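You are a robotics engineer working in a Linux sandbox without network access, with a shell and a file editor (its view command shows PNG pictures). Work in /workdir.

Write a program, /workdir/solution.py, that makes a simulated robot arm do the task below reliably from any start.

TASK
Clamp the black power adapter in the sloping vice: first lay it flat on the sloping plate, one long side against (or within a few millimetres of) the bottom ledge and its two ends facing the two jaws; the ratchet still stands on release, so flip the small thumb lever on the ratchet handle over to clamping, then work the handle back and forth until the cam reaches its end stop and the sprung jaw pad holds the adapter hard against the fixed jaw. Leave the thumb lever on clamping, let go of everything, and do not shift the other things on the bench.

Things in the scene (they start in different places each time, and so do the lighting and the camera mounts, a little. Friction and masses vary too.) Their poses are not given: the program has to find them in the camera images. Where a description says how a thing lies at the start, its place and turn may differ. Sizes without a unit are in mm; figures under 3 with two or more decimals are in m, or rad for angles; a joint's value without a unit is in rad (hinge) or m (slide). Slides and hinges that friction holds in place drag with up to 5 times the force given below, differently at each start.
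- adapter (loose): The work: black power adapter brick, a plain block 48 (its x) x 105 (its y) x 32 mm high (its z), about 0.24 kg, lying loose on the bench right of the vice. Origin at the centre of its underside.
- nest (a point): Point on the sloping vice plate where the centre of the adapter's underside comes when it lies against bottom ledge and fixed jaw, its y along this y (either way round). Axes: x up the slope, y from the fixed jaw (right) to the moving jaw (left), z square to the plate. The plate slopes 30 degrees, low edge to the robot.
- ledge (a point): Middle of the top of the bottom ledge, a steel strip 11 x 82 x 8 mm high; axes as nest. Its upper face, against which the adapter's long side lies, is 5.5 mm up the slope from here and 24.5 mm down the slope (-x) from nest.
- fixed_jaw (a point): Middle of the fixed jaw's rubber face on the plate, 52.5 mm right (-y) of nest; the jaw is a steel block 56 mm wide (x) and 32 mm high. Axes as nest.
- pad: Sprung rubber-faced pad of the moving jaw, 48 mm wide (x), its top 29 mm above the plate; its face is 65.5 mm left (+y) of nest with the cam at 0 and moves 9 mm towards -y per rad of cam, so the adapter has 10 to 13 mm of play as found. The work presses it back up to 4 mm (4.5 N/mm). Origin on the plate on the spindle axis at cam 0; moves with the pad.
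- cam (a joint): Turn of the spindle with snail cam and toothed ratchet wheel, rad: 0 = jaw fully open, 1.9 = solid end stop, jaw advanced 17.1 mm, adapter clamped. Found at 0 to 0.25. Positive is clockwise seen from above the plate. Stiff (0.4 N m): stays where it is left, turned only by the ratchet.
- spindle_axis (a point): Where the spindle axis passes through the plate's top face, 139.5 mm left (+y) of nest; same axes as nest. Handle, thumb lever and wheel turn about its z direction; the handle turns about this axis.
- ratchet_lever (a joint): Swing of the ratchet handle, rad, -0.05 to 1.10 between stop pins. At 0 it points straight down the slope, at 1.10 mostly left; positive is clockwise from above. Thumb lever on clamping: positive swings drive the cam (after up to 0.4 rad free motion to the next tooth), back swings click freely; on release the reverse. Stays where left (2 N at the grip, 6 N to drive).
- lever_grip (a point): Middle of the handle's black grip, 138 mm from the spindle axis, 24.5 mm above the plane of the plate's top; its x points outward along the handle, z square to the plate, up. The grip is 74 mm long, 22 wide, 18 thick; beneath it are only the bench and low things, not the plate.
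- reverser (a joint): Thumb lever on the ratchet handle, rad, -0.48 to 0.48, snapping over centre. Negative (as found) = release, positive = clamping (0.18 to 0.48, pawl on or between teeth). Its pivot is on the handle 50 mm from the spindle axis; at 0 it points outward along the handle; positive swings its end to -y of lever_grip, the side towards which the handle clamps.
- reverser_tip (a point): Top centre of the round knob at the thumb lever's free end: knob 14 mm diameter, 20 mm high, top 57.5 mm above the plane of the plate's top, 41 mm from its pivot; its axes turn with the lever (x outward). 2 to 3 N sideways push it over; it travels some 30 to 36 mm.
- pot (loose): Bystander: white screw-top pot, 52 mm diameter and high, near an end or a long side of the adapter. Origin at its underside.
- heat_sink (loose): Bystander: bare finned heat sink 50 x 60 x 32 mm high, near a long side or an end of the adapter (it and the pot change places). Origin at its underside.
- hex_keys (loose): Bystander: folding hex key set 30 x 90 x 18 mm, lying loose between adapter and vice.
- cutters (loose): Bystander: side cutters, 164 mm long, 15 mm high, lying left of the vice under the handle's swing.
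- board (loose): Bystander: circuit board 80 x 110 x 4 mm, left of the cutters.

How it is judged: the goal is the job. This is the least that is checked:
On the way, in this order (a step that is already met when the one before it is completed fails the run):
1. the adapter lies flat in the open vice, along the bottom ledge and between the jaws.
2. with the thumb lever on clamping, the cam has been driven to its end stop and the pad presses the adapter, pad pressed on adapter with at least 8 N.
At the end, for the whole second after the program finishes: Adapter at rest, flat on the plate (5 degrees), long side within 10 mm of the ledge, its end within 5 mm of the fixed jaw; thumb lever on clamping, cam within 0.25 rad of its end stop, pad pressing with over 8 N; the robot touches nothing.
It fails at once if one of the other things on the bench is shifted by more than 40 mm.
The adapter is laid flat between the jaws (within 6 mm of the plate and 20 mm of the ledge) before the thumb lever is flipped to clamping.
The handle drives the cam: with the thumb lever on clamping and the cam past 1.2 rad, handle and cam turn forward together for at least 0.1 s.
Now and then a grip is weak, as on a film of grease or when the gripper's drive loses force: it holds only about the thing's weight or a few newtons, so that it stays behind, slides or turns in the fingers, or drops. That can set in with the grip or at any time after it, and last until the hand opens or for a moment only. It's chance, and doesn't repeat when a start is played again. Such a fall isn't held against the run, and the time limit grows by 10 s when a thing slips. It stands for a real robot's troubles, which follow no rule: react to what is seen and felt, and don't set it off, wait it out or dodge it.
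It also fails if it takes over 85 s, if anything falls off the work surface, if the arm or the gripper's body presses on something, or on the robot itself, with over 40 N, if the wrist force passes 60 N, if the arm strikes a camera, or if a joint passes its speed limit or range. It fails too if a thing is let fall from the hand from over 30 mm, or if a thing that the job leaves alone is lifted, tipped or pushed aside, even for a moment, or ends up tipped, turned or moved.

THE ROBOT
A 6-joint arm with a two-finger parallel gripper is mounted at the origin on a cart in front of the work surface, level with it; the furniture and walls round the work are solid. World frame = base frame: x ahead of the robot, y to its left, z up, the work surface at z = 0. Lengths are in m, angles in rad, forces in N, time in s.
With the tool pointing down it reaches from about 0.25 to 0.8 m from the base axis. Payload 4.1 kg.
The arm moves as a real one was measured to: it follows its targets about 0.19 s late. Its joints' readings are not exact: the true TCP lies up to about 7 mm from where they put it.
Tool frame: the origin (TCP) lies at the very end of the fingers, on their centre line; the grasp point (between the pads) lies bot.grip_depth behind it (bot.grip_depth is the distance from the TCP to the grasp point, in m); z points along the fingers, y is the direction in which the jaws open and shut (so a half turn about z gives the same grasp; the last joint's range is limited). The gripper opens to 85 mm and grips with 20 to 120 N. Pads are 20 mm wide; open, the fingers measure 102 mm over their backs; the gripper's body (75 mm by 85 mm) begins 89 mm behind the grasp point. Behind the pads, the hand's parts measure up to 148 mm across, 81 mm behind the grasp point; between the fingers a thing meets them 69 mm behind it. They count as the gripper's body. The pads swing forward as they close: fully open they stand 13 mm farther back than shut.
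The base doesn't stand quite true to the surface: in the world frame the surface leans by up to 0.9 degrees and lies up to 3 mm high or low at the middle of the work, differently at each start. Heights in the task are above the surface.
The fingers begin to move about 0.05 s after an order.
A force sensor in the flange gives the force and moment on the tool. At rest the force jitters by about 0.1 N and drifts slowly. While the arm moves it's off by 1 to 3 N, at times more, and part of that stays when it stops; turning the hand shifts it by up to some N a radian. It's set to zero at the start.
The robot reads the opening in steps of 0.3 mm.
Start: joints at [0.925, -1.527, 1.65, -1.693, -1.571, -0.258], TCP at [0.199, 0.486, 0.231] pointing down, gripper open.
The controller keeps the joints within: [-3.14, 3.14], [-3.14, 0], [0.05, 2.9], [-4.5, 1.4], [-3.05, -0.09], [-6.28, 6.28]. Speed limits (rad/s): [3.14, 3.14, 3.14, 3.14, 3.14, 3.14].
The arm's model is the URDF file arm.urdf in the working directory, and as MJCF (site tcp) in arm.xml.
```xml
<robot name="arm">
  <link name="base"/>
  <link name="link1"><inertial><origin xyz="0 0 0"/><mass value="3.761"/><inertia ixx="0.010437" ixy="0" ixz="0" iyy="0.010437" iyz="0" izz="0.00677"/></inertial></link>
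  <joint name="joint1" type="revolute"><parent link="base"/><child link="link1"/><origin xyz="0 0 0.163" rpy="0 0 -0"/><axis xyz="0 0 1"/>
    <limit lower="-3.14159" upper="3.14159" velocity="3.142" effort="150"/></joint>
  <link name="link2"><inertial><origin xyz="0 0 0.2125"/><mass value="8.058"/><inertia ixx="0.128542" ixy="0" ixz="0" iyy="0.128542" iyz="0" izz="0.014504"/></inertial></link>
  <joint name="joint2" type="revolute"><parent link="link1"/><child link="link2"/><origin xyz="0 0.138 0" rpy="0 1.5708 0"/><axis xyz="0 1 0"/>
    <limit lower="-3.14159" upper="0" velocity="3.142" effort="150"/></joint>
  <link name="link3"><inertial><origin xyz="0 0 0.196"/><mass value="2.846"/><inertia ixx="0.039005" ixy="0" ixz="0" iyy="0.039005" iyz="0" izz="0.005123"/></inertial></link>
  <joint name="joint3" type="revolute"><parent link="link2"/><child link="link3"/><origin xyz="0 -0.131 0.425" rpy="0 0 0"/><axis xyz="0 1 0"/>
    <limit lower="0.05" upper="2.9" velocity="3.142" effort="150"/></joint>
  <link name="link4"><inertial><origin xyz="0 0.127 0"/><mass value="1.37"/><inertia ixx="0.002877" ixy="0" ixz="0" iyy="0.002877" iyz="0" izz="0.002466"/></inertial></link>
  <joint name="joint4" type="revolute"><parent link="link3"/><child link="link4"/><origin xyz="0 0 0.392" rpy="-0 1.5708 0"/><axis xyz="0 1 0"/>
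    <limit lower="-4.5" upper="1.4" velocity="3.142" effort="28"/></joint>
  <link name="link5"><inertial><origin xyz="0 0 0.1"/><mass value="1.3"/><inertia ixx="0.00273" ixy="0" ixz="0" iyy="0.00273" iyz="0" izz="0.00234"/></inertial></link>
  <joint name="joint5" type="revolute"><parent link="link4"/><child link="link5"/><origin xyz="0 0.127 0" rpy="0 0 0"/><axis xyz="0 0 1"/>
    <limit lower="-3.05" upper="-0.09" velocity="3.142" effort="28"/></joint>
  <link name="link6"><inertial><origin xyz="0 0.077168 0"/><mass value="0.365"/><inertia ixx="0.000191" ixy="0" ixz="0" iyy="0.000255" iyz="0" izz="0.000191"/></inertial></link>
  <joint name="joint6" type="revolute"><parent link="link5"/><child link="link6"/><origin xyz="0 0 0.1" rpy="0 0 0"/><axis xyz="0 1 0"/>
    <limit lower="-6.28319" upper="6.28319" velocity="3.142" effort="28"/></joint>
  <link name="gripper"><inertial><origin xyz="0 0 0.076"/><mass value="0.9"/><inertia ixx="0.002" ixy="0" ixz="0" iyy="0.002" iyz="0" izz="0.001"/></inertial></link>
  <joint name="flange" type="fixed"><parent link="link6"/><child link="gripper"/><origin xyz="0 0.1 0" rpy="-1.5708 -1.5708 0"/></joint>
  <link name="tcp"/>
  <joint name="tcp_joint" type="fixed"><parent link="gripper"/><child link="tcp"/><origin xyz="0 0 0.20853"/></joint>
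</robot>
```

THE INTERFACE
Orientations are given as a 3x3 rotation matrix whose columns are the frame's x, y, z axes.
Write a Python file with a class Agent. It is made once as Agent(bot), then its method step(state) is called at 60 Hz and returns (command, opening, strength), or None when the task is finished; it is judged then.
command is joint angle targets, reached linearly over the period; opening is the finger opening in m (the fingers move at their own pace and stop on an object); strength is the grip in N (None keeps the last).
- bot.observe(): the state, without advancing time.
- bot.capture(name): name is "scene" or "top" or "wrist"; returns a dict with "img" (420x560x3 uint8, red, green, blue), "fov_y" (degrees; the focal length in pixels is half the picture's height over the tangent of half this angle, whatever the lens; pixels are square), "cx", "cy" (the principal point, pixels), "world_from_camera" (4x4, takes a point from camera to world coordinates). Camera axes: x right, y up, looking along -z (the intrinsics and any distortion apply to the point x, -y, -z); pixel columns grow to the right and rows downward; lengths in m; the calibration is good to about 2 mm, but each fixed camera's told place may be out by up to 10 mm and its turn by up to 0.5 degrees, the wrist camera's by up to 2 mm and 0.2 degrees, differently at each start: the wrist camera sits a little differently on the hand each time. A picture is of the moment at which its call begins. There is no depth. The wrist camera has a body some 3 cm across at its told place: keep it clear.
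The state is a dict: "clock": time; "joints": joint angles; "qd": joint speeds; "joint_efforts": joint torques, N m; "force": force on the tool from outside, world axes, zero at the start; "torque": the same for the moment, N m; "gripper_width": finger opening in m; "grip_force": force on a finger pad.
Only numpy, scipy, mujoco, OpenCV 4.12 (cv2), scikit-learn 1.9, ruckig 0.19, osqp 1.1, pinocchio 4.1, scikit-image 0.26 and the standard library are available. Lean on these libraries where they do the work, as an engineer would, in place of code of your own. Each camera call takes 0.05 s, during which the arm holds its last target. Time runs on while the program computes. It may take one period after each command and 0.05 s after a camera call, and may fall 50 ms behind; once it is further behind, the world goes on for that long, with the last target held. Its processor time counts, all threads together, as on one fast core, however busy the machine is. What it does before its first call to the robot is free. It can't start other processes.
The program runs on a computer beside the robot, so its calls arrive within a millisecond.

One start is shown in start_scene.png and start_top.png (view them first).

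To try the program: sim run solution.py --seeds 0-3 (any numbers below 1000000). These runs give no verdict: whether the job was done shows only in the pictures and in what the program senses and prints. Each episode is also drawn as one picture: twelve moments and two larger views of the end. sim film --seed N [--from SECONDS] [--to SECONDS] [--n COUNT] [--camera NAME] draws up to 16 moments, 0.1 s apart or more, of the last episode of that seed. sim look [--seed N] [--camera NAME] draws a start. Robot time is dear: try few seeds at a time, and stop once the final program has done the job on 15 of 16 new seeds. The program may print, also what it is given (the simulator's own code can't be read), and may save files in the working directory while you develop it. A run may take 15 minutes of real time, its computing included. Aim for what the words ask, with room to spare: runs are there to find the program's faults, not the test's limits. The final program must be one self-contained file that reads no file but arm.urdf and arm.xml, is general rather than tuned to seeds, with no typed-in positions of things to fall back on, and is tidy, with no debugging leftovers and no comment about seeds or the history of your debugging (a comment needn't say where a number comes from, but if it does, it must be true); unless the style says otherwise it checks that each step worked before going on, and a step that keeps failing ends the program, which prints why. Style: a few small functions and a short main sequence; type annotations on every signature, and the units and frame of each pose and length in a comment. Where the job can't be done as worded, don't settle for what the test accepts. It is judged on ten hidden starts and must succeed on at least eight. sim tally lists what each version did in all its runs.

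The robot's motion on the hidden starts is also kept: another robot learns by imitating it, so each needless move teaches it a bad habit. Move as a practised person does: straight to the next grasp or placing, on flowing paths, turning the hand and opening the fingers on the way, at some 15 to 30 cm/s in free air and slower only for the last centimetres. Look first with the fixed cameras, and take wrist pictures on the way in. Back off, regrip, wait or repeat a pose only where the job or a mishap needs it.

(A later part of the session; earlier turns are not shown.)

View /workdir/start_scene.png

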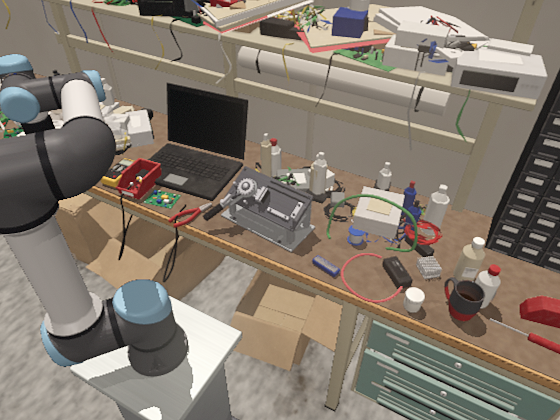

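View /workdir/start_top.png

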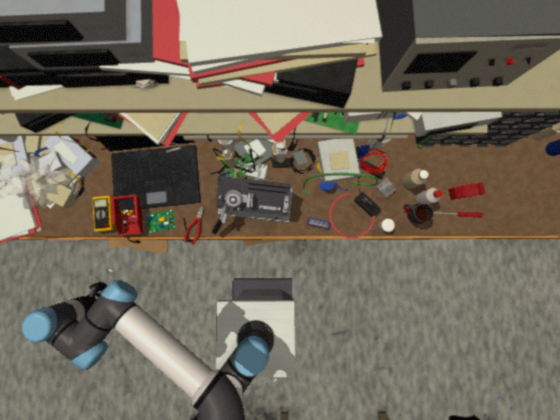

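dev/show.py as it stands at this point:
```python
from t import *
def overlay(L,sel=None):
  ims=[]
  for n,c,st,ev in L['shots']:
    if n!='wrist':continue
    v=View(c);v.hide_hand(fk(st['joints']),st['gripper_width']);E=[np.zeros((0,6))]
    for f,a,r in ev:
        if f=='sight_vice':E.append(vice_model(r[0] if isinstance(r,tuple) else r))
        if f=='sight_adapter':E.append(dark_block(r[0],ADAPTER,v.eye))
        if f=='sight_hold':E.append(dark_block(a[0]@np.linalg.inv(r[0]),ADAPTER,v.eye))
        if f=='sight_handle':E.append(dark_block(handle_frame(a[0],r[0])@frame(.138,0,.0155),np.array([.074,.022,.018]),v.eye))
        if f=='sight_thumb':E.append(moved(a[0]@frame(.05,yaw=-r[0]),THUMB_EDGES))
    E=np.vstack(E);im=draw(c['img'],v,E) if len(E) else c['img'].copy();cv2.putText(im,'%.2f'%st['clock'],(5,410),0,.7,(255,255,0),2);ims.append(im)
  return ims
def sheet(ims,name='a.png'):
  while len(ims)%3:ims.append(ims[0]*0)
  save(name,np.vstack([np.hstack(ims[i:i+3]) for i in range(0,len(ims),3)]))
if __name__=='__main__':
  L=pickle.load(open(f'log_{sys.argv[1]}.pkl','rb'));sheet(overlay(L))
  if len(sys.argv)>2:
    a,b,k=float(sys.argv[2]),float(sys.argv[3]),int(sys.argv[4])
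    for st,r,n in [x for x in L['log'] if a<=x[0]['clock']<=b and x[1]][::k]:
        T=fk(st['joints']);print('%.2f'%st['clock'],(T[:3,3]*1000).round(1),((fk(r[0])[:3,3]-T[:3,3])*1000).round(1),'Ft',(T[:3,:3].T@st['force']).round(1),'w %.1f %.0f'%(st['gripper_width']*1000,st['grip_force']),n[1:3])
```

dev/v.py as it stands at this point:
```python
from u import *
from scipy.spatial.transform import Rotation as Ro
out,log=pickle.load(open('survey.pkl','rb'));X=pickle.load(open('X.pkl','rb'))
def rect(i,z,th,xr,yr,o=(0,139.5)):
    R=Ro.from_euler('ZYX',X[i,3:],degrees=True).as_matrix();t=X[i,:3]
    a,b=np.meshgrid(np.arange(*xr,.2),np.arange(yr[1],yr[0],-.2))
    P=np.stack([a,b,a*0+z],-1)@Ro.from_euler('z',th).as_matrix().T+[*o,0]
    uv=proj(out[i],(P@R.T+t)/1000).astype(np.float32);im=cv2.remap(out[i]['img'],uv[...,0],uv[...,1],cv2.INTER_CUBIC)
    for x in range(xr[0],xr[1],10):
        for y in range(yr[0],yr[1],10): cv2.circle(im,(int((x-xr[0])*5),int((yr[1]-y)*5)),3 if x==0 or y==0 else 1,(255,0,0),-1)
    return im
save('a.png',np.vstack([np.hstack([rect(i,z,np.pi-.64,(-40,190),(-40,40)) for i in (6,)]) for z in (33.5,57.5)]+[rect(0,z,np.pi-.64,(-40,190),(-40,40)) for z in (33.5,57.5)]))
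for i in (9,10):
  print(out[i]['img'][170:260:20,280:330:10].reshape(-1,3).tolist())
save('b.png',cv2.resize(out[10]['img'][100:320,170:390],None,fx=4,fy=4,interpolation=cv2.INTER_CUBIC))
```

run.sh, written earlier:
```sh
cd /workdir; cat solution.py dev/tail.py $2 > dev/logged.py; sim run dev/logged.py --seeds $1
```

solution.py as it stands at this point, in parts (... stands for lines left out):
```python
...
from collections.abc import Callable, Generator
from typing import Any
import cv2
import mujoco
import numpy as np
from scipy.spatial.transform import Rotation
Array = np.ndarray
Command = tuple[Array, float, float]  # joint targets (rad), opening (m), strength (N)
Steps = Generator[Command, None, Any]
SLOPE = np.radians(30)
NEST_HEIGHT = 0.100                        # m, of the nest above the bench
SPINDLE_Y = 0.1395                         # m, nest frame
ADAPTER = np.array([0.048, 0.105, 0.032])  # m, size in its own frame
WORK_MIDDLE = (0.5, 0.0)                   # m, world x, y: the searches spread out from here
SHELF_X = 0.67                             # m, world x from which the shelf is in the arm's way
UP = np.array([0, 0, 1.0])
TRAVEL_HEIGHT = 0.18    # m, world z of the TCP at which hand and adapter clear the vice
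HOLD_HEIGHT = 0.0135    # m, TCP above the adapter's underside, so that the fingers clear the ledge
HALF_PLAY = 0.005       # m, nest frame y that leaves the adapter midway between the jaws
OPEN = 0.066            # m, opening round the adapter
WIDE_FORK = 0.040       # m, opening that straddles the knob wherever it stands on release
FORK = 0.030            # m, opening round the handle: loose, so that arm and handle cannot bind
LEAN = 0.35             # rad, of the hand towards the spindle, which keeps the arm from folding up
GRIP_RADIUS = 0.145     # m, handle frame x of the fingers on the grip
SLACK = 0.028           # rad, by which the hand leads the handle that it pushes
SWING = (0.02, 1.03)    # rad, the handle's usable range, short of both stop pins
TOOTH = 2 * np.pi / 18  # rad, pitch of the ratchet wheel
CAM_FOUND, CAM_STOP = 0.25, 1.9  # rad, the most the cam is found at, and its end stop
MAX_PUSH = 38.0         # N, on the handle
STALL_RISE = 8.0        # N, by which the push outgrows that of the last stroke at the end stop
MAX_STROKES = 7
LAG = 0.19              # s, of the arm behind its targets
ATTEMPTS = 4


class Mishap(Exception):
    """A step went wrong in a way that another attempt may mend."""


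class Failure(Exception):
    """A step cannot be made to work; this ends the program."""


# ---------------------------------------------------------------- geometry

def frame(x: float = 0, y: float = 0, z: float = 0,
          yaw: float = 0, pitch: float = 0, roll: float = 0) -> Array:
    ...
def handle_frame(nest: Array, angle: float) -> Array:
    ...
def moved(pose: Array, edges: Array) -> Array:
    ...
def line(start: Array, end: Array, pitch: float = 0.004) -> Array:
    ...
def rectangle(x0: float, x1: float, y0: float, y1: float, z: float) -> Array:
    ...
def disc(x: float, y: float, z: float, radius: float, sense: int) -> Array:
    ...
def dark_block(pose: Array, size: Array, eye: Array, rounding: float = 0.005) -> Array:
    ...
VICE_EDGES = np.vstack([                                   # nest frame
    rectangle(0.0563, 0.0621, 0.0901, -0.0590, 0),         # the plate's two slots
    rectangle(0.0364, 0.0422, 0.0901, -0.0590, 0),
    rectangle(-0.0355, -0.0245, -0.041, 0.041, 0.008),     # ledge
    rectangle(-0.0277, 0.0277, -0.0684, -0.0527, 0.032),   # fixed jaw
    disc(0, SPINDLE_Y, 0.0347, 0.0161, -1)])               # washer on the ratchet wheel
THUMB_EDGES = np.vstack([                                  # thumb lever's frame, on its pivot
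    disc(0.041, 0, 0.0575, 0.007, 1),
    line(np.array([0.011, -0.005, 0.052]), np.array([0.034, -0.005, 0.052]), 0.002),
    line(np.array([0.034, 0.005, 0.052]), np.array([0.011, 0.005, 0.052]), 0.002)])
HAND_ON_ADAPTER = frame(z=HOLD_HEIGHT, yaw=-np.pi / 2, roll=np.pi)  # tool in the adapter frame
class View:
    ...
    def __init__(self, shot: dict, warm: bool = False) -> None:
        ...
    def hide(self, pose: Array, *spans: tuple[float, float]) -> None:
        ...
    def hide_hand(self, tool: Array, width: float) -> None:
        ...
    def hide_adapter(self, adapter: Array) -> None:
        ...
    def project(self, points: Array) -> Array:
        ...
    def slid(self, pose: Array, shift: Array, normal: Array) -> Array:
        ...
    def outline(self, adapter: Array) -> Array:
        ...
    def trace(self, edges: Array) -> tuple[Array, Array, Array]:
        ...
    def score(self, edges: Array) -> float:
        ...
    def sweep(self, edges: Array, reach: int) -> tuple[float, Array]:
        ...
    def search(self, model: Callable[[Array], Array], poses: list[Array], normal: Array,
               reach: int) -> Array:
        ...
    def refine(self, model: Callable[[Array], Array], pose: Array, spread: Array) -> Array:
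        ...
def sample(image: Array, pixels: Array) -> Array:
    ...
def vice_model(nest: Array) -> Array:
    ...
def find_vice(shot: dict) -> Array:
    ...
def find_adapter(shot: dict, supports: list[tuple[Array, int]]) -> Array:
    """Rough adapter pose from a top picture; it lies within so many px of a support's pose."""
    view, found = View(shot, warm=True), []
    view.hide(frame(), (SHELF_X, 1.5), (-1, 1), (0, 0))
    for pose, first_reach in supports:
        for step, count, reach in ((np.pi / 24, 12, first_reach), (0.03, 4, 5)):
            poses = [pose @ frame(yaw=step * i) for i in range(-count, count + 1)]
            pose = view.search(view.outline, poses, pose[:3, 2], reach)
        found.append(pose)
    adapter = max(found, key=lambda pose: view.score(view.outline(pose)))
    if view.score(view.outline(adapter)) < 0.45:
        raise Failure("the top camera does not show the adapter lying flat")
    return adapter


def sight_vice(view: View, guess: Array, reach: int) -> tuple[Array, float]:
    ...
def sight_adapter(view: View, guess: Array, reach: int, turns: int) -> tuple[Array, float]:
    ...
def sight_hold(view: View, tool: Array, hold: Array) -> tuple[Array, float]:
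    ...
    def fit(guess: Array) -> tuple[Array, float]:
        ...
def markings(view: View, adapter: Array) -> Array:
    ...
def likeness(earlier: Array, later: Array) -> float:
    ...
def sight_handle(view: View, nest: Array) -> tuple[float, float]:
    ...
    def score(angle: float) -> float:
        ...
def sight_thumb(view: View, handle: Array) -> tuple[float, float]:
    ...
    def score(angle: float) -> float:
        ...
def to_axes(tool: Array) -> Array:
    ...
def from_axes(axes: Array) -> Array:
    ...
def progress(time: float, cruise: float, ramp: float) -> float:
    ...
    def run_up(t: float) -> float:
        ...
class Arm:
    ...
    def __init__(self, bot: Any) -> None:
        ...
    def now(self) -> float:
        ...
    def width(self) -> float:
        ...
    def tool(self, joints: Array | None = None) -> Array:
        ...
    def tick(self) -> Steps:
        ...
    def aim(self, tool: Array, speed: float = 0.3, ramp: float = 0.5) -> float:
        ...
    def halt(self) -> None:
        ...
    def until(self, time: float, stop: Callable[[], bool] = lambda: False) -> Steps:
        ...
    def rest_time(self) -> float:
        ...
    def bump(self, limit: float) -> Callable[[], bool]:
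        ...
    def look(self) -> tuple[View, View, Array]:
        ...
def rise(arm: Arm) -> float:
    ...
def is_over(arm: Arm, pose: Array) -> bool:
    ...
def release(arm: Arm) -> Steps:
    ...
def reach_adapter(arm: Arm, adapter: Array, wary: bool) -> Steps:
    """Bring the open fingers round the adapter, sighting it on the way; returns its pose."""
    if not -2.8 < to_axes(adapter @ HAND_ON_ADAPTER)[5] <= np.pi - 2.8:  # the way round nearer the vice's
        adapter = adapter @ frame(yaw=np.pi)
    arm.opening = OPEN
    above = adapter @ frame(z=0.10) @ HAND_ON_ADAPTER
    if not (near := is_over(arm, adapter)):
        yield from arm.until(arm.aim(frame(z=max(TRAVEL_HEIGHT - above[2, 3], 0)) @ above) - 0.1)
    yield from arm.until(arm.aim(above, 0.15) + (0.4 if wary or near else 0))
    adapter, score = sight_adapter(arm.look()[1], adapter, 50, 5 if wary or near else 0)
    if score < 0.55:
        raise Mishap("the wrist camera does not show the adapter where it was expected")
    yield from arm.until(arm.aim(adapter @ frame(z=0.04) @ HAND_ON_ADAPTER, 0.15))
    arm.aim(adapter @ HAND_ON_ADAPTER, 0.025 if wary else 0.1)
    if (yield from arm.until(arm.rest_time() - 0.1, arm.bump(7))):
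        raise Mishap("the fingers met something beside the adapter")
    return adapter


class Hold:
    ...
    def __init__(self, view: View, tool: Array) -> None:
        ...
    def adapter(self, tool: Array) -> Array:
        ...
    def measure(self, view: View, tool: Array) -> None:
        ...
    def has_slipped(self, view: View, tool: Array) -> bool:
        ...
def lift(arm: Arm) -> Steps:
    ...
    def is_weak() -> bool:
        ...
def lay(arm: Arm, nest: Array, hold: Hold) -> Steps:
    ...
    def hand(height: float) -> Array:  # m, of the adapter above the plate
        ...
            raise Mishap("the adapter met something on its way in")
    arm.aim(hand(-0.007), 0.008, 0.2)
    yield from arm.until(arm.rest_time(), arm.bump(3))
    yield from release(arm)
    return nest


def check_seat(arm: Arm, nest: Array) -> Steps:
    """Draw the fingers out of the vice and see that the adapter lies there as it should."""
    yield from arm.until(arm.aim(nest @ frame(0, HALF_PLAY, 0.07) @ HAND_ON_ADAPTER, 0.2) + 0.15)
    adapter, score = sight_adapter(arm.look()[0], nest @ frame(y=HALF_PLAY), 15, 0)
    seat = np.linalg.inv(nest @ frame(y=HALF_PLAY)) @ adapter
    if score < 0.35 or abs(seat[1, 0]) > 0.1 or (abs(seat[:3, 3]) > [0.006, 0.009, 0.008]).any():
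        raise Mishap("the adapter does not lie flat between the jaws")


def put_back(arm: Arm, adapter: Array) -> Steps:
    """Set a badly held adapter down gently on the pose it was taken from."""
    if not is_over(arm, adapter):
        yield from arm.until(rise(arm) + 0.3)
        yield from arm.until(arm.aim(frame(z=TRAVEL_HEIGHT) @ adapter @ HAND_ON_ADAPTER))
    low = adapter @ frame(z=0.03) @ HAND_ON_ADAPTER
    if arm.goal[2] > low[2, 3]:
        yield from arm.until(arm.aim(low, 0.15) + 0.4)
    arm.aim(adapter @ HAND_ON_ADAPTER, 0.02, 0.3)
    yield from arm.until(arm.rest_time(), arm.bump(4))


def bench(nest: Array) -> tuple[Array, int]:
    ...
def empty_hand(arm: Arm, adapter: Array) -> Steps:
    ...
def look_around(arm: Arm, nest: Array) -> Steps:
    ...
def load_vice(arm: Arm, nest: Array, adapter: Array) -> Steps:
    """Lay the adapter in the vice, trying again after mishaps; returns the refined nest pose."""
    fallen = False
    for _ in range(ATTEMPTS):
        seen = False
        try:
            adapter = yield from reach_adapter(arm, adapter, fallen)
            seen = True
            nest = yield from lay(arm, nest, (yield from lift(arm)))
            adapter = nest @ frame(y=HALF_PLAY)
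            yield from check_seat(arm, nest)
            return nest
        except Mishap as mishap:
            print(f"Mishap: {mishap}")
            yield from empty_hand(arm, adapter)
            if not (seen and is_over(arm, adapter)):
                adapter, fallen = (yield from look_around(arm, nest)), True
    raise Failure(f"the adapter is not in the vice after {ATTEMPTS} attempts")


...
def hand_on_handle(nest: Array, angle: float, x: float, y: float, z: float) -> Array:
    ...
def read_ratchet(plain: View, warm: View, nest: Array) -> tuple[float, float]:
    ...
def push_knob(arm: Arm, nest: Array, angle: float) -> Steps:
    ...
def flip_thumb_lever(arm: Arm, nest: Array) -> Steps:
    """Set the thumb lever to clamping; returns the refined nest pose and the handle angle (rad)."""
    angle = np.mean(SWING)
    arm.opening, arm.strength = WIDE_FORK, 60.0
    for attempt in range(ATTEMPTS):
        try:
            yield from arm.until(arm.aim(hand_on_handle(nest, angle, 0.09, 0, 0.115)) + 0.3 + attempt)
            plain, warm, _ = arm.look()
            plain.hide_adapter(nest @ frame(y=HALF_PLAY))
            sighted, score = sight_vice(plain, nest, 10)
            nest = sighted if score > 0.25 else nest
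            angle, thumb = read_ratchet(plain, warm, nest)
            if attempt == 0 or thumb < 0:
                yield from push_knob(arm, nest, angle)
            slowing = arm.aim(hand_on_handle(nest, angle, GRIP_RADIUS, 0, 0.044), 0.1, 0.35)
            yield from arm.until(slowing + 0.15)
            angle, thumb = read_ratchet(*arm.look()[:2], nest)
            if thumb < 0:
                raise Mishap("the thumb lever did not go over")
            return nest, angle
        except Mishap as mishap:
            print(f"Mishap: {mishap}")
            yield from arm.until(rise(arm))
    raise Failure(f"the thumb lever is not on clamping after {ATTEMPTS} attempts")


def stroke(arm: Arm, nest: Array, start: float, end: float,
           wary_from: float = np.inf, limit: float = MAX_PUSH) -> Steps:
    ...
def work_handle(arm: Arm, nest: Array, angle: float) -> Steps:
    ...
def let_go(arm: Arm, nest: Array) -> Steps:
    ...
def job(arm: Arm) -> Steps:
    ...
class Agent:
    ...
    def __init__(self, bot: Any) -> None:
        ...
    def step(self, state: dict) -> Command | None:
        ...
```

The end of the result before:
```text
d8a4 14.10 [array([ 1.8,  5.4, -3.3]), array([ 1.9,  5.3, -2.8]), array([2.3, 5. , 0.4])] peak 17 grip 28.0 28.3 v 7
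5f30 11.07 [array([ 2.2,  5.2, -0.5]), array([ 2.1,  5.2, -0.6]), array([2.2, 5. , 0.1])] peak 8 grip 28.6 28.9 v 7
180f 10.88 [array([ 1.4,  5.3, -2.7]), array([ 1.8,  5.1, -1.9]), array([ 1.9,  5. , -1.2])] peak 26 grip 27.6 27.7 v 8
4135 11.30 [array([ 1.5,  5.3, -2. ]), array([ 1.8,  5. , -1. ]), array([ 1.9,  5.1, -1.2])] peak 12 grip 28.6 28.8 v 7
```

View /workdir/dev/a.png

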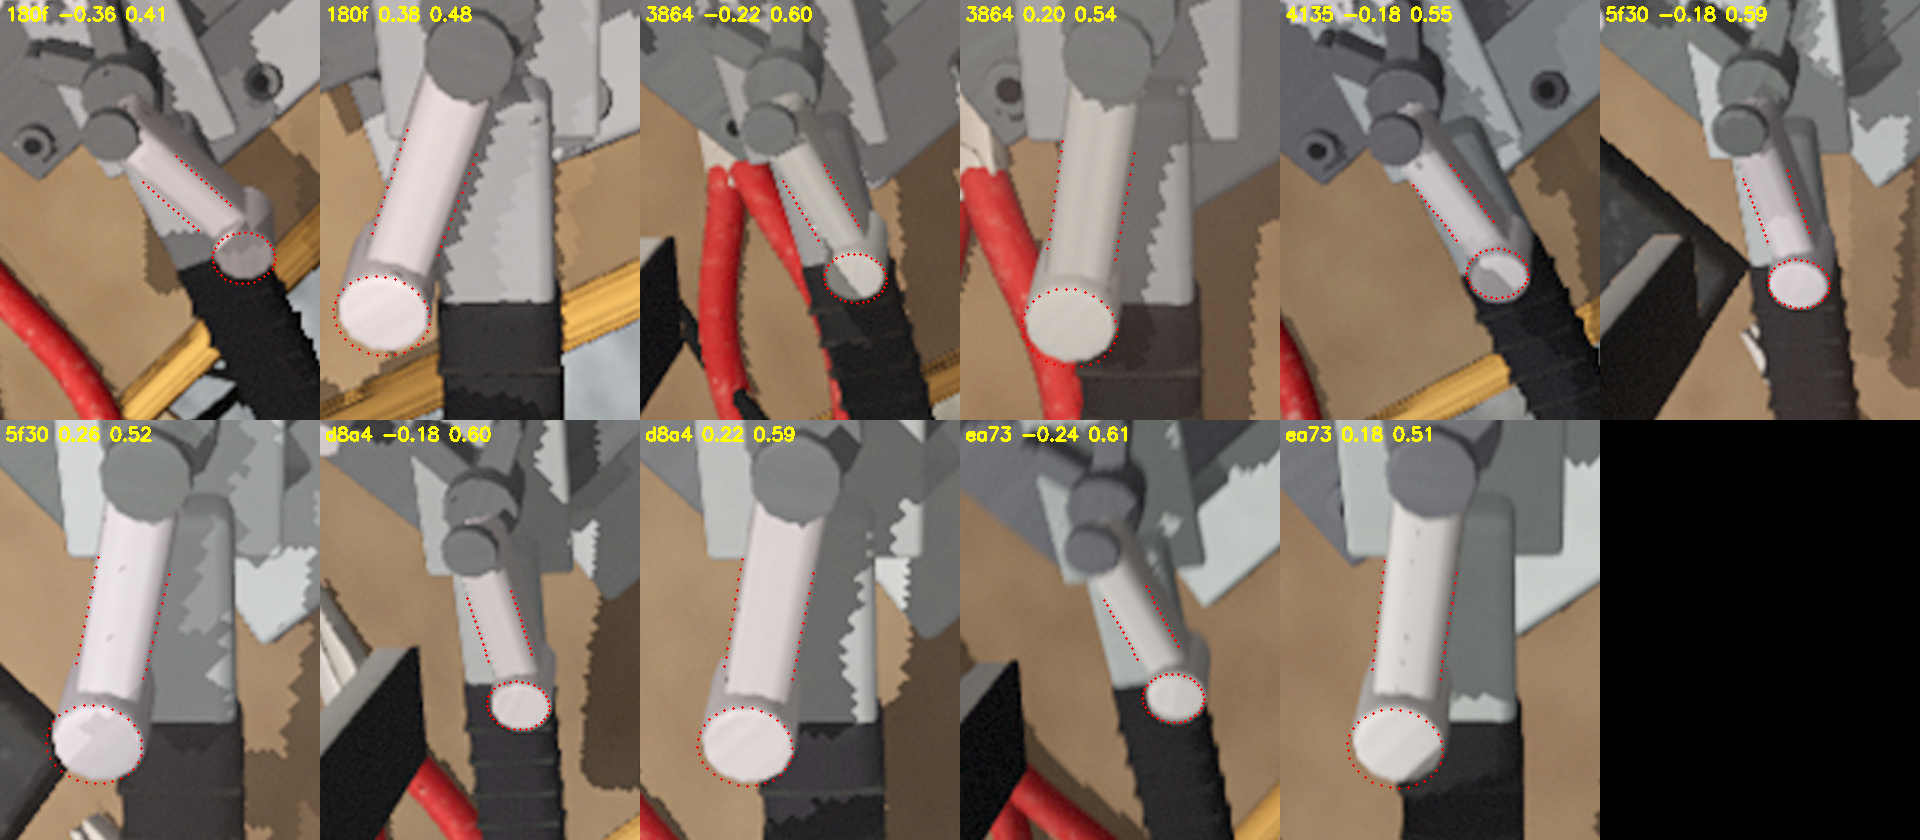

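```bash
cd /workdir; cat > dev/drop_tail.py <<'E'
_B=Agent
class Agent(_B):
    t0=None
    def step(s,st):
        r=super().step(st)
        if r and s.t0 is None and any(n.startswith('lay') for n in _L['log'][-1][2]):
            s.t0=st['clock']+{0x5f30:.6,0x4135:1.0,0x180f:2.2}.get(int(_L['shots'][0][1]['img'].sum())%65536,1.5);print('drop at',s.t0)
        if r and s.t0 and s.t0<st['clock']<s.t0+.25: r=(r[0],.05,r[2])
        return r
E
bash dev/run.sh 6 dev/drop_tail.py
```

```text
seed 6: ran (36.58 s, 0.24 s of it while the program computed)
  peaks (forces smoothed over 0.04 s; joint_speed as a share of its limit): {'wrist_N': 20.33, 'joint_speed': 0.44}
  printed:
    3.94 adapter [ 498.7 -488.7   -6.6    0. ] 0.84
    5.86 hold [-0.1  1.1  9.7 -0.1] 0.77
    drop at 7.525
    Mishap: the adapter slipped out of the fingers
    13.62 adapter [ 548.4 -257.1   -5.3    0. ] 0.85
    16.73 hold [-0.1  1.  10.7 -0.3] 0.77
    18.64 vice [561.7 -44.7 105.5   0. ] 0.72
    19.24 vice [561.7 -44.4 104.8   0. ] 0.72
    19.76 vice [562.  -44.4 103.9   0. ] 0.73
    22.12 adapter [561.8 -42.1 102.6   0. ] 0.61
    23.24 vice [562.8 -41.7  99.6   0. ] 0.48
    23.24 handle 0.39 0.69
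    23.24 thumb -0.18 0.52
    25.89 handle 0.37 0.59
    25.89 thumb 0.16 0.47
    27.27 stroke [ 0.37 -0.01] 4.077589031076059 at 0.03
    28.46 stroke [-0.01  1.06  1.64 38.  ] 7.5694262981414795 at 1.01
    29.64 stroke [ 1.06 -0.01] 4.199339646147564 at 0.03
    31.06 stroke [-0.01  1.06  0.94 15.57] 7.31420453874307 at 1.03
    32.24 stroke [ 1.06 -0.01] 4.162160597043112 at 0.03
    34.08 stroke [-0.01  1.06  0.25 15.31] None at 0.73
    Done: the adapter is seated and the cam has stalled on its end stop
    LOG 4135
seed 6 drawn, picture: /workdir/pics/film_20_6.png
1 run
```

```bash
cd /workdir; bash dev/run.sh 4,5,7 dev/drop_tail.py | grep -v stroke | tee dev/out.txt
```

```text
seed 4: ran (31.91 s, 0.57 s of it while the program computed)
  peaks (forces smoothed over 0.04 s; joint_speed as a share of its limit): {'wrist_N': 7.25, 'joint_speed': 0.32}
  printed:
    3.88 adapter [ 506.1 -485.7   -5.3    0. ] 0.81
    5.80 hold [-0.7  0.6 11.8 -0.1] 0.73
    drop at 7.0667
    Mishap: the adapter slipped out of the fingers
    13.82 adapter [ 450.6 -373.6    1.7    0. ] 0.42
    Mishap: the wrist camera does not show the adapter where it was expected
    20.33 adapter [ 450.6 -373.5    1.2    0. ] 0.41
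    Mishap: the wrist camera does not show the adapter where it was expected
    26.83 adapter [ 449.  -374.9   11.2    0. ] 0.46
    Mishap: the wrist camera does not show the adapter where it was expected
    Stopped: the adapter is not in the vice after 4 attempts
    LOG 5f30
seed 5: ran (37.74 s, 0.07 s of it while the program computed)
  peaks (forces smoothed over 0.04 s; joint_speed as a share of its limit): {'wrist_N': 28.25, 'joint_speed': 0.51}
  printed:
    3.67 adapter [ 558.1 -403.   -14.     0. ] 0.81
    5.62 hold [-0.3 -0.2 11.9 -0. ] 0.59
    drop at 8.525
    8.11 vice [495.9 -42.2 101.2   0. ] 0.71
    8.71 hold [ 2.9  1.  10.4  0. ] 0.57
    8.71 vice [496.1 -42.  100.1   0. ] 0.72
    9.22 vice [496.3 -42.   99.5   0. ] 0.71
    Mishap: the adapter met something on its way in
    15.49 adapter [ 557.5 -405.   -12.1    0. ] 0.84
    17.34 hold [-0.2  0.3 13.1 -0.1] 0.71
    19.81 vice [495.8 -42.2 101.4   0. ] 0.71
    20.41 vice [496.2 -41.9  99.9   0. ] 0.71
    20.94 vice [496.4 -41.8  99.5   0. ] 0.71
    23.24 adapter [497.4 -36.5  97.4   0. ] 0.59
    24.36 vice [496.5 -41.  100.5   0. ] 0.46
    24.36 handle 0.4 0.57
    24.36 thumb -0.38 0.53
    26.99 handle 0.395 0.77
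    26.99 thumb 0.38 0.44
    Done: the adapter is seated and the cam has stalled on its end stop
    LOG 180f
seed 7: ran (32.13 s, 0.58 s of it while the program computed)
  peaks (forces smoothed over 0.04 s; joint_speed as a share of its limit): {'wrist_N': 7.4, 'joint_speed': 0.29}
  printed:
    3.77 adapter [ 506.9 -436.6  -10.6    0. ] 0.82
    5.70 hold [-1.2  0.4 11.4 -0.1] 0.65
    drop at 7.8833
    Mishap: the adapter slipped out of the fingers
    13.85 adapter [ 622.  -313.    -0.8    0. ] 0.33
    Mishap: the wrist camera does not show the adapter where it was expected
    20.43 adapter [ 620.9 -313.7    0.7    0. ] 0.32
    Mishap: the wrist camera does not show the adapter where it was expected
    27.01 adapter [ 620.8 -313.6    0.5    0. ] 0.33
    Mishap: the wrist camera does not show the adapter where it was expected
    Stopped: the adapter is not in the vice after 4 attempts
    LOG c5fa
seed 4 drawn, picture: /workdir/pics/film_23_4.png
seed 5 drawn, picture: /workdir/pics/film_23_5.png
seed 7 drawn, picture: /workdir/pics/film_23_7.png
3 run
```

```bash
cd /workdir; sim film --seed 7 --from 7.8 --to 9.3 --n 8 --camera wrist;  cd dev; cat > v.py <<'E'
from show import *
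ims=[]
for i in ('5f30','c5fa'):
  L=pickle.load(open(f'log_{i}.pkl','rb'));n,c,st,ev=[s for s in L['shots'] if s[0]=='top'][1];v=View(c,True);print(v.score(v.outline(ev[0][2])))
  ims+=[draw(c['img'],v,v.outline(ev[0][2]),3)[400:820,660:1220],overlay(L)[-1],[s for s in L['shots'] if s[0]=='top'][1][1]['img']]
ims+=overlay(pickle.load(open(f'log_180f.pkl','rb')))[3:6]
sheet(ims)
E
python v.py; python show.py 180f 8.4 10 4; python v.py
```

View /workdir/dev/a.png

```text
picture: /workdir/pics/part_0_7.png
0.6600605902641508
0.4664393688520362
8.41 [494.  -38.1 182.6] [ -0.7   0.7 -12.3] Ft [5.4 1.  2.4] w 46.4 28 ['load_vice:627', 'lay:565']
8.47 [493.8 -37.8 178.6] [ -1.1   0.5 -13. ] Ft [5.4 0.5 1.6] w 46.4 28 ['load_vice:627', 'lay:565']
8.54 [493.5 -37.6 174.2] [ -1.4   0.4 -12.8] Ft [5.2 0.8 1.6] w 46.4 28 ['load_vice:627', 'lay:565']
8.61 [493.  -37.4 169.7] [ -1.5   0.4 -11.4] Ft [5.4 0.6 0.9] w 47.7 7 ['load_vice:627', 'lay:565']
8.68 [492.5 -37.3 165.5] [-1.3  0.3 -8.9] Ft [5.1 1.3 4.9] w 50.0 3 ['load_vice:627', 'lay:565']
8.79 [491.6 -37.1 159.8] [-0.6  0.1 -4.1] Ft [5.9 0.9 1.9] w 50.0 3 ['load_vice:627', 'lay:565']
8.86 [491.3 -37.  158. ] [-0.3  0.  -2.5] Ft [6.1 0.9 2.1] w 48.7 14 ['load_vice:627', 'lay:565']
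8.93 [491.  -37.  156.8] [ 0.1  0.  -2.2] Ft [6.1 1.  1.8] w 47.7 27 ['load_vice:627', 'lay:565']
8.99 [491.  -36.9 155.9] [ 0.5  0.1 -3.4] Ft [6.2 1.  1.5] w 47.7 27 ['load_vice:627', 'lay:565']
9.06 [491.  -36.9 154.9] [ 0.9  0.1 -5.5] Ft [5.7 1.  1.4] w 47.7 27 ['load_vice:627', 'lay:565']
9.12 [491.2 -36.9 153.4] [ 1.3  0.3 -8.1] Ft [5.2 0.7 1.1] w 47.7 27 ['load_vice:627', 'lay:565']
9.19 [491.6 -36.8 151.1] [  1.7   0.4 -10.3] Ft [5.9 0.5 1.2] w 47.7 27 ['load_vice:627', 'lay:565']
9.31 [492.4 -36.6 145.2] [  1.8   0.4 -10.8] Ft [5.9 1.  1.4] w 47.7 27 ['load_vice:627', 'lay:565']
9.38 [492.9 -36.4 141.8] [ 1.6  0.3 -9.9] Ft [5.7 0.9 1.5] w 47.7 27 ['load_vice:627', 'lay:565']
9.44 [493.4 -36.3 138.2] [ 1.3  0.2 -8.3] Ft [5.7 1.2 1.6] w 47.7 27 ['load_vice:627', 'lay:565']
9.51 [493.9 -36.2 135. ] [ 1.   0.1 -7.3] Ft [6.3 1.1 1.7] w 47.7 27 ['load_vice:627', 'lay:565']
9.57 [494.2 -36.1 132.3] [ 0.7  0.1 -7.5] Ft [6.  1.1 1.6] w 47.7 27 ['load_vice:627', 'lay:565']
9.64 [494.4 -36.  129.7] [ 0.5  0.  -8.4] Ft [6.  0.7 1.4] w 47.7 27 ['load_vice:627', 'lay:565']
9.71 [494.6 -36.  127. ] [ 0.4  0.  -8.6] Ft [5.6 0.4 1.6] w 47.7 27 ['load_vice:627', 'lay:565']
9.78 [494.7 -36.  124. ] [ 0.3 -0.  -7.7] Ft [6.2 0.8 1.6] w 47.7 27 ['load_vice:627', 'lay:565']
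9.84 [495.2 -36.1 122. ] [-0.4  0.1  0.7] Ft [  4.4   6.5 -29.8] w 47.7 29 ['load_vice:633', 'empty_hand:604']
9.91 [495.4 -36.2 121.5] [-0.6  0.2  1.8] Ft [  4.9   3.7 -23.3] w 47.7 27 ['load_vice:633', 'empty_hand:604']
9.97 [495.2 -36.2 121.9] [-0.4  0.2  3.7] Ft [ 6.  -0.1 -2.8] w 47.7 26 ['load_vice:633', 'empty_hand:604']
0.6600605902641508
0.4664393688520362
```

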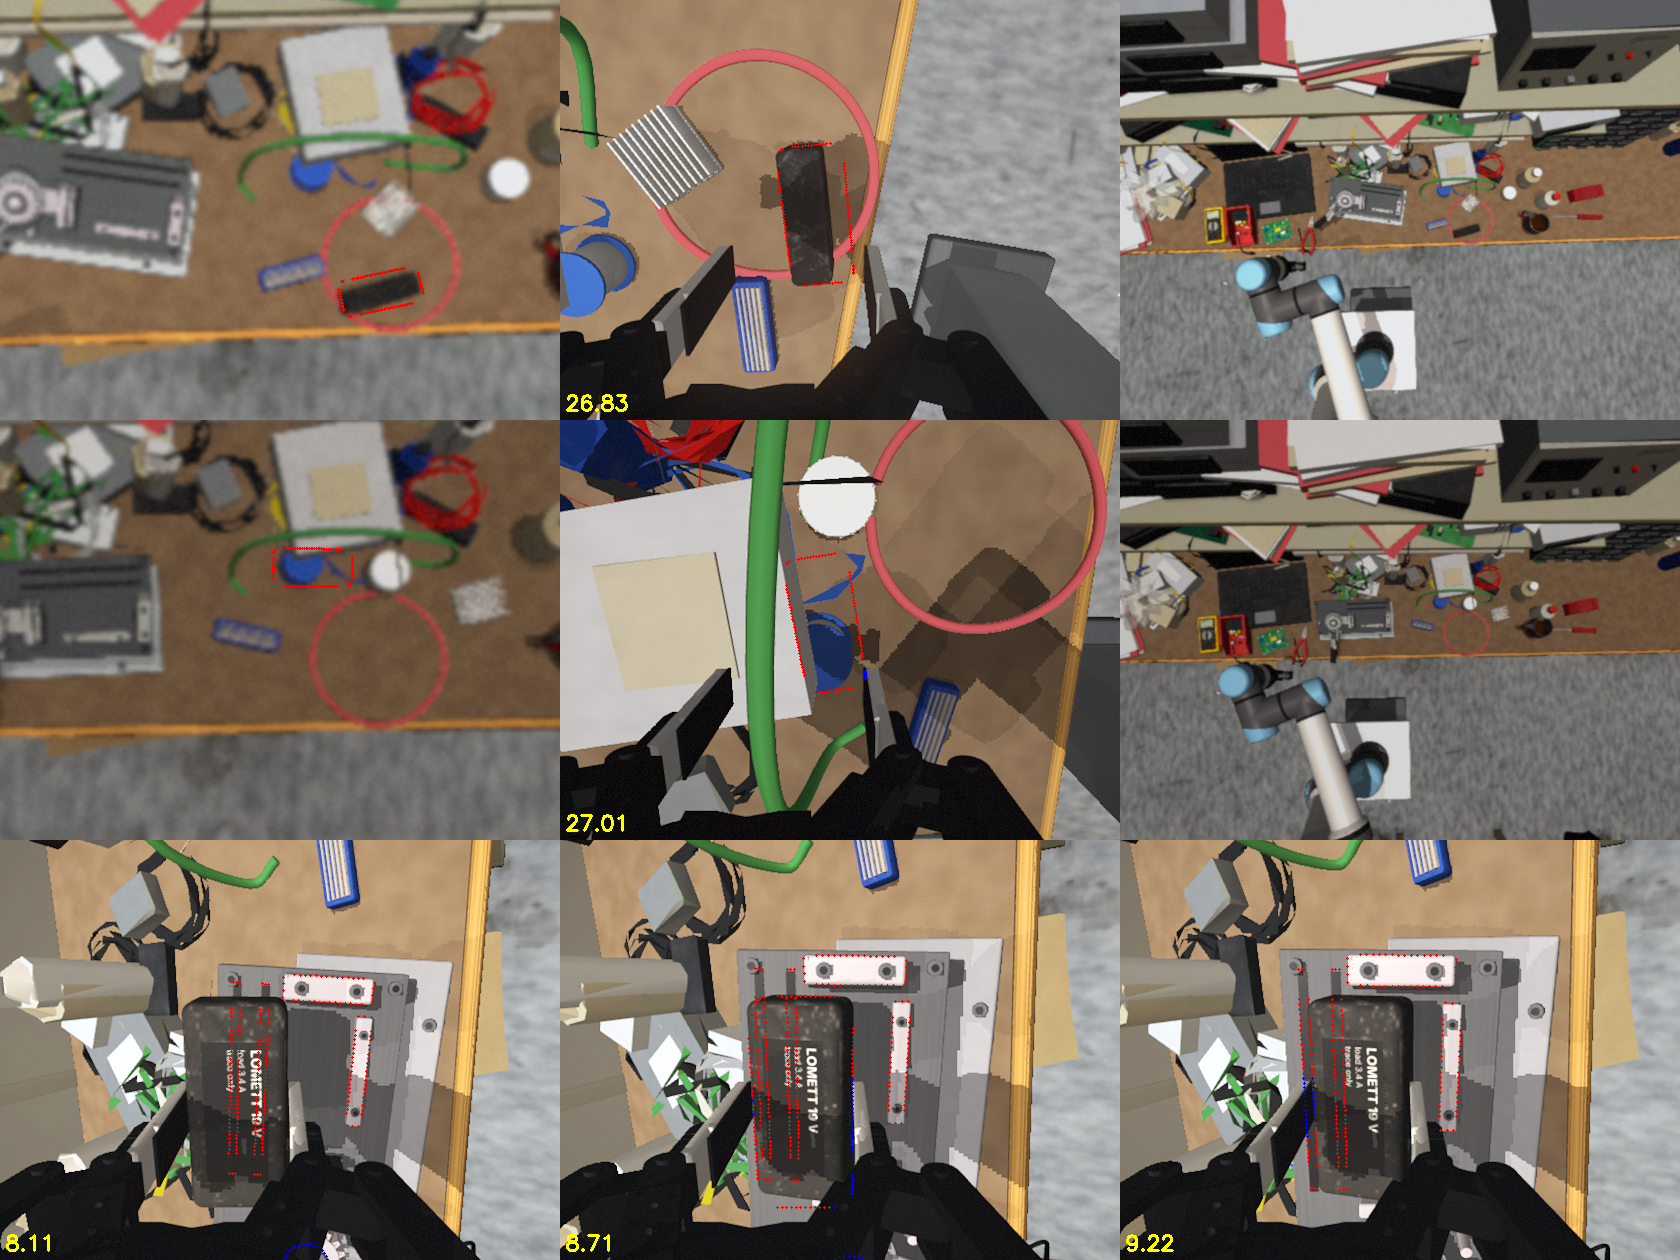

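```bash
cd /workdir; python - <<'E'
s=open('solution.py').read()
def rep(a,b):
    global s
    assert a in s,a
    s=s.replace(a,b)
def between(a,b,new):
    global s
    i=s.index(a);j=s.index(b,i);s=s[:i]+new+s[j:]
rep('''class Failure(''','''class Missing(Mishap):
    """The adapter does not lie where it was expected."""


class Failure(''')
rep("view.outline(adapter)) < 0.45","view.outline(adapter)) < 0.5")
between("    adapter, score = sight_adapter(arm.look()[1], adapter, 50","    yield from arm.until(arm.aim(adapter @ frame(z=0.04)",'''    plain, warm, _ = arm.look()
    on_bench = adapter[2, 3] < NEST_HEIGHT / 2
    adapter, score = sight_adapter(warm if on_bench else plain, adapter, 50, 5 if wary or near else 0)
    if score < (0.55 if on_bench else 0.45):
        raise Missing("the wrist camera does not show the adapter lying flat where it was expected")
''')
between("def check_seat","def put_back",'''def is_seated(arm: Arm, nest: Array) -> Steps:
    """Draw the fingers out of the vice; returns whether the adapter lies in it as it should."""
    yield from arm.until(arm.aim(nest @ frame(0, HALF_PLAY, 0.07) @ HAND_ON_ADAPTER, 0.2) + 0.15)
    view = arm.look()[0]
    adapter, score = sight_adapter(view, nest @ frame(y=HALF_PLAY), 15, 0)
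    view.hide_adapter(adapter)
    seat = np.linalg.inv(sight_vice(view, nest, 25)[0] @ frame(y=HALF_PLAY)) @ adapter
    return score > 0.4 and abs(seat[1, 0]) < 0.1 and (abs(seat[:3, 3]) < [0.006, 0.009, 0.008]).all()


''')
between("    fallen = False","    raise Failure(f\"the adapter is not in",'''    strayed = False
    for _ in range(ATTEMPTS):
        missing = False
        try:
            adapter = yield from reach_adapter(arm, adapter, wary=strayed)
            hold = yield from lift(arm)
            nest = yield from lay(arm, nest, hold)
        except Mishap as mishap:
            print(f"Mishap: {mishap}")
            missing = isinstance(mishap, Missing)
            yield from empty_hand(arm, adapter)
        if is_over(arm, nest) and not missing:
            if (yield from is_seated(arm, nest)):
                return nest
            print("Mishap: the adapter does not lie flat between the jaws")
            adapter, strayed = nest @ frame(y=HALF_PLAY), True
        elif missing or not is_over(arm, adapter):
            adapter, strayed = (yield from look_around(arm, nest)), True
''')
rep("sight_vice(plain, nest, 10)","sight_vice(plain, nest, 20)")
open('solution.py','w').write(s)
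E
sed -i 's/{0x5f30:.6,0x4135:1.0,0x180f:2.2}/{0x5f30:2.2,0x4135:2.9}/; s/(r\[0\],.05,r\[2\])/(r[0],.07,r[2])/; s/s.t0+.25/s.t0+.3/' dev/drop_tail.py; bash dev/run.sh 4,6 dev/drop_tail.py | grep -v stroke
```

```text
seed 4: ran (29.42 s, 0.52 s of it while the program computed)
  peaks (forces smoothed over 0.04 s; joint_speed as a share of its limit): {'wrist_N': 7.19, 'joint_speed': 0.39}
  printed:
    3.89 adapter [ 506.1 -485.7   -5.3    0. ] 0.81
    5.79 hold [-0.6  0.7 11.6 -0.1] 0.71
    drop at 8.6583
    8.51 vice [569.6 -48.4 101.7   0. ] 0.67
    9.11 hold [ 0.8 -6.6 27.  11.3] 0.33
    Mishap: the adapter sits badly in the fingers
    9.89 adapter [571.3 -34.6 104.7   0. ] 0.24
    9.89 vice [569.9 -48.3 101.3   0. ] 0.74
    Mishap: the adapter does not lie flat between the jaws
    10.64 adapter [582.1 -34.3 107.2   0. ] 0.27
    Mishap: the wrist camera does not show the adapter lying flat where it was expected
    16.61 adapter [ 610.3 -450.1    4.1    0. ] 0.35
    Mishap: the wrist camera does not show the adapter lying flat where it was expected
    23.92 adapter [ 654.3 -421.4    2.4    0. ] 0.27
    Mishap: the wrist camera does not show the adapter lying flat where it was expected
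    Stopped: the adapter is not in the vice after 4 attempts
    LOG 5f30
seed 6: ran (26.45 s, 0.53 s of it while the program computed)
  peaks (forces smoothed over 0.04 s; joint_speed as a share of its limit): {'wrist_N': 7.42, 'joint_speed': 0.43}
  printed:
    3.94 adapter [ 498.7 -488.7   -6.6    0. ] 0.84
    5.86 hold [-0.1  1.1  9.7 -0.1] 0.77
    drop at 9.425
    8.57 vice [561.9 -44.6 104.8   0. ] 0.72
    9.18 vice [562.1 -44.2 104.    0. ] 0.73
    9.69 hold [-0.3  7.3  5.9 -0.1] 0.34
    Mishap: the adapter sits badly in the fingers
    10.68 adapter [568.  -52.8  96.9   0. ] 0.28
    10.68 vice [562.2 -44.5 104.    0. ] 0.73
    Mishap: the adapter does not lie flat between the jaws
    11.43 adapter [562.2 -24.   97.6   0. ] 0.33
    Mishap: the wrist camera does not show the adapter lying flat where it was expected
    16.42 adapter [ 432.6 -207.2   -6.5    0. ] 0.43
    Mishap: the wrist camera does not show the adapter lying flat where it was expected
    21.88 adapter [ 432.5 -207.2   -6.2    0. ] 0.43
    Mishap: the wrist camera does not show the adapter lying flat where it was expected
    Stopped: the adapter is not in the vice after 4 attempts
    LOG 4135
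seed 4 drawn, picture: /workdir/pics/film_25_4.png
seed 6 drawn, picture: /workdir/pics/film_25_6.png
2 run
```

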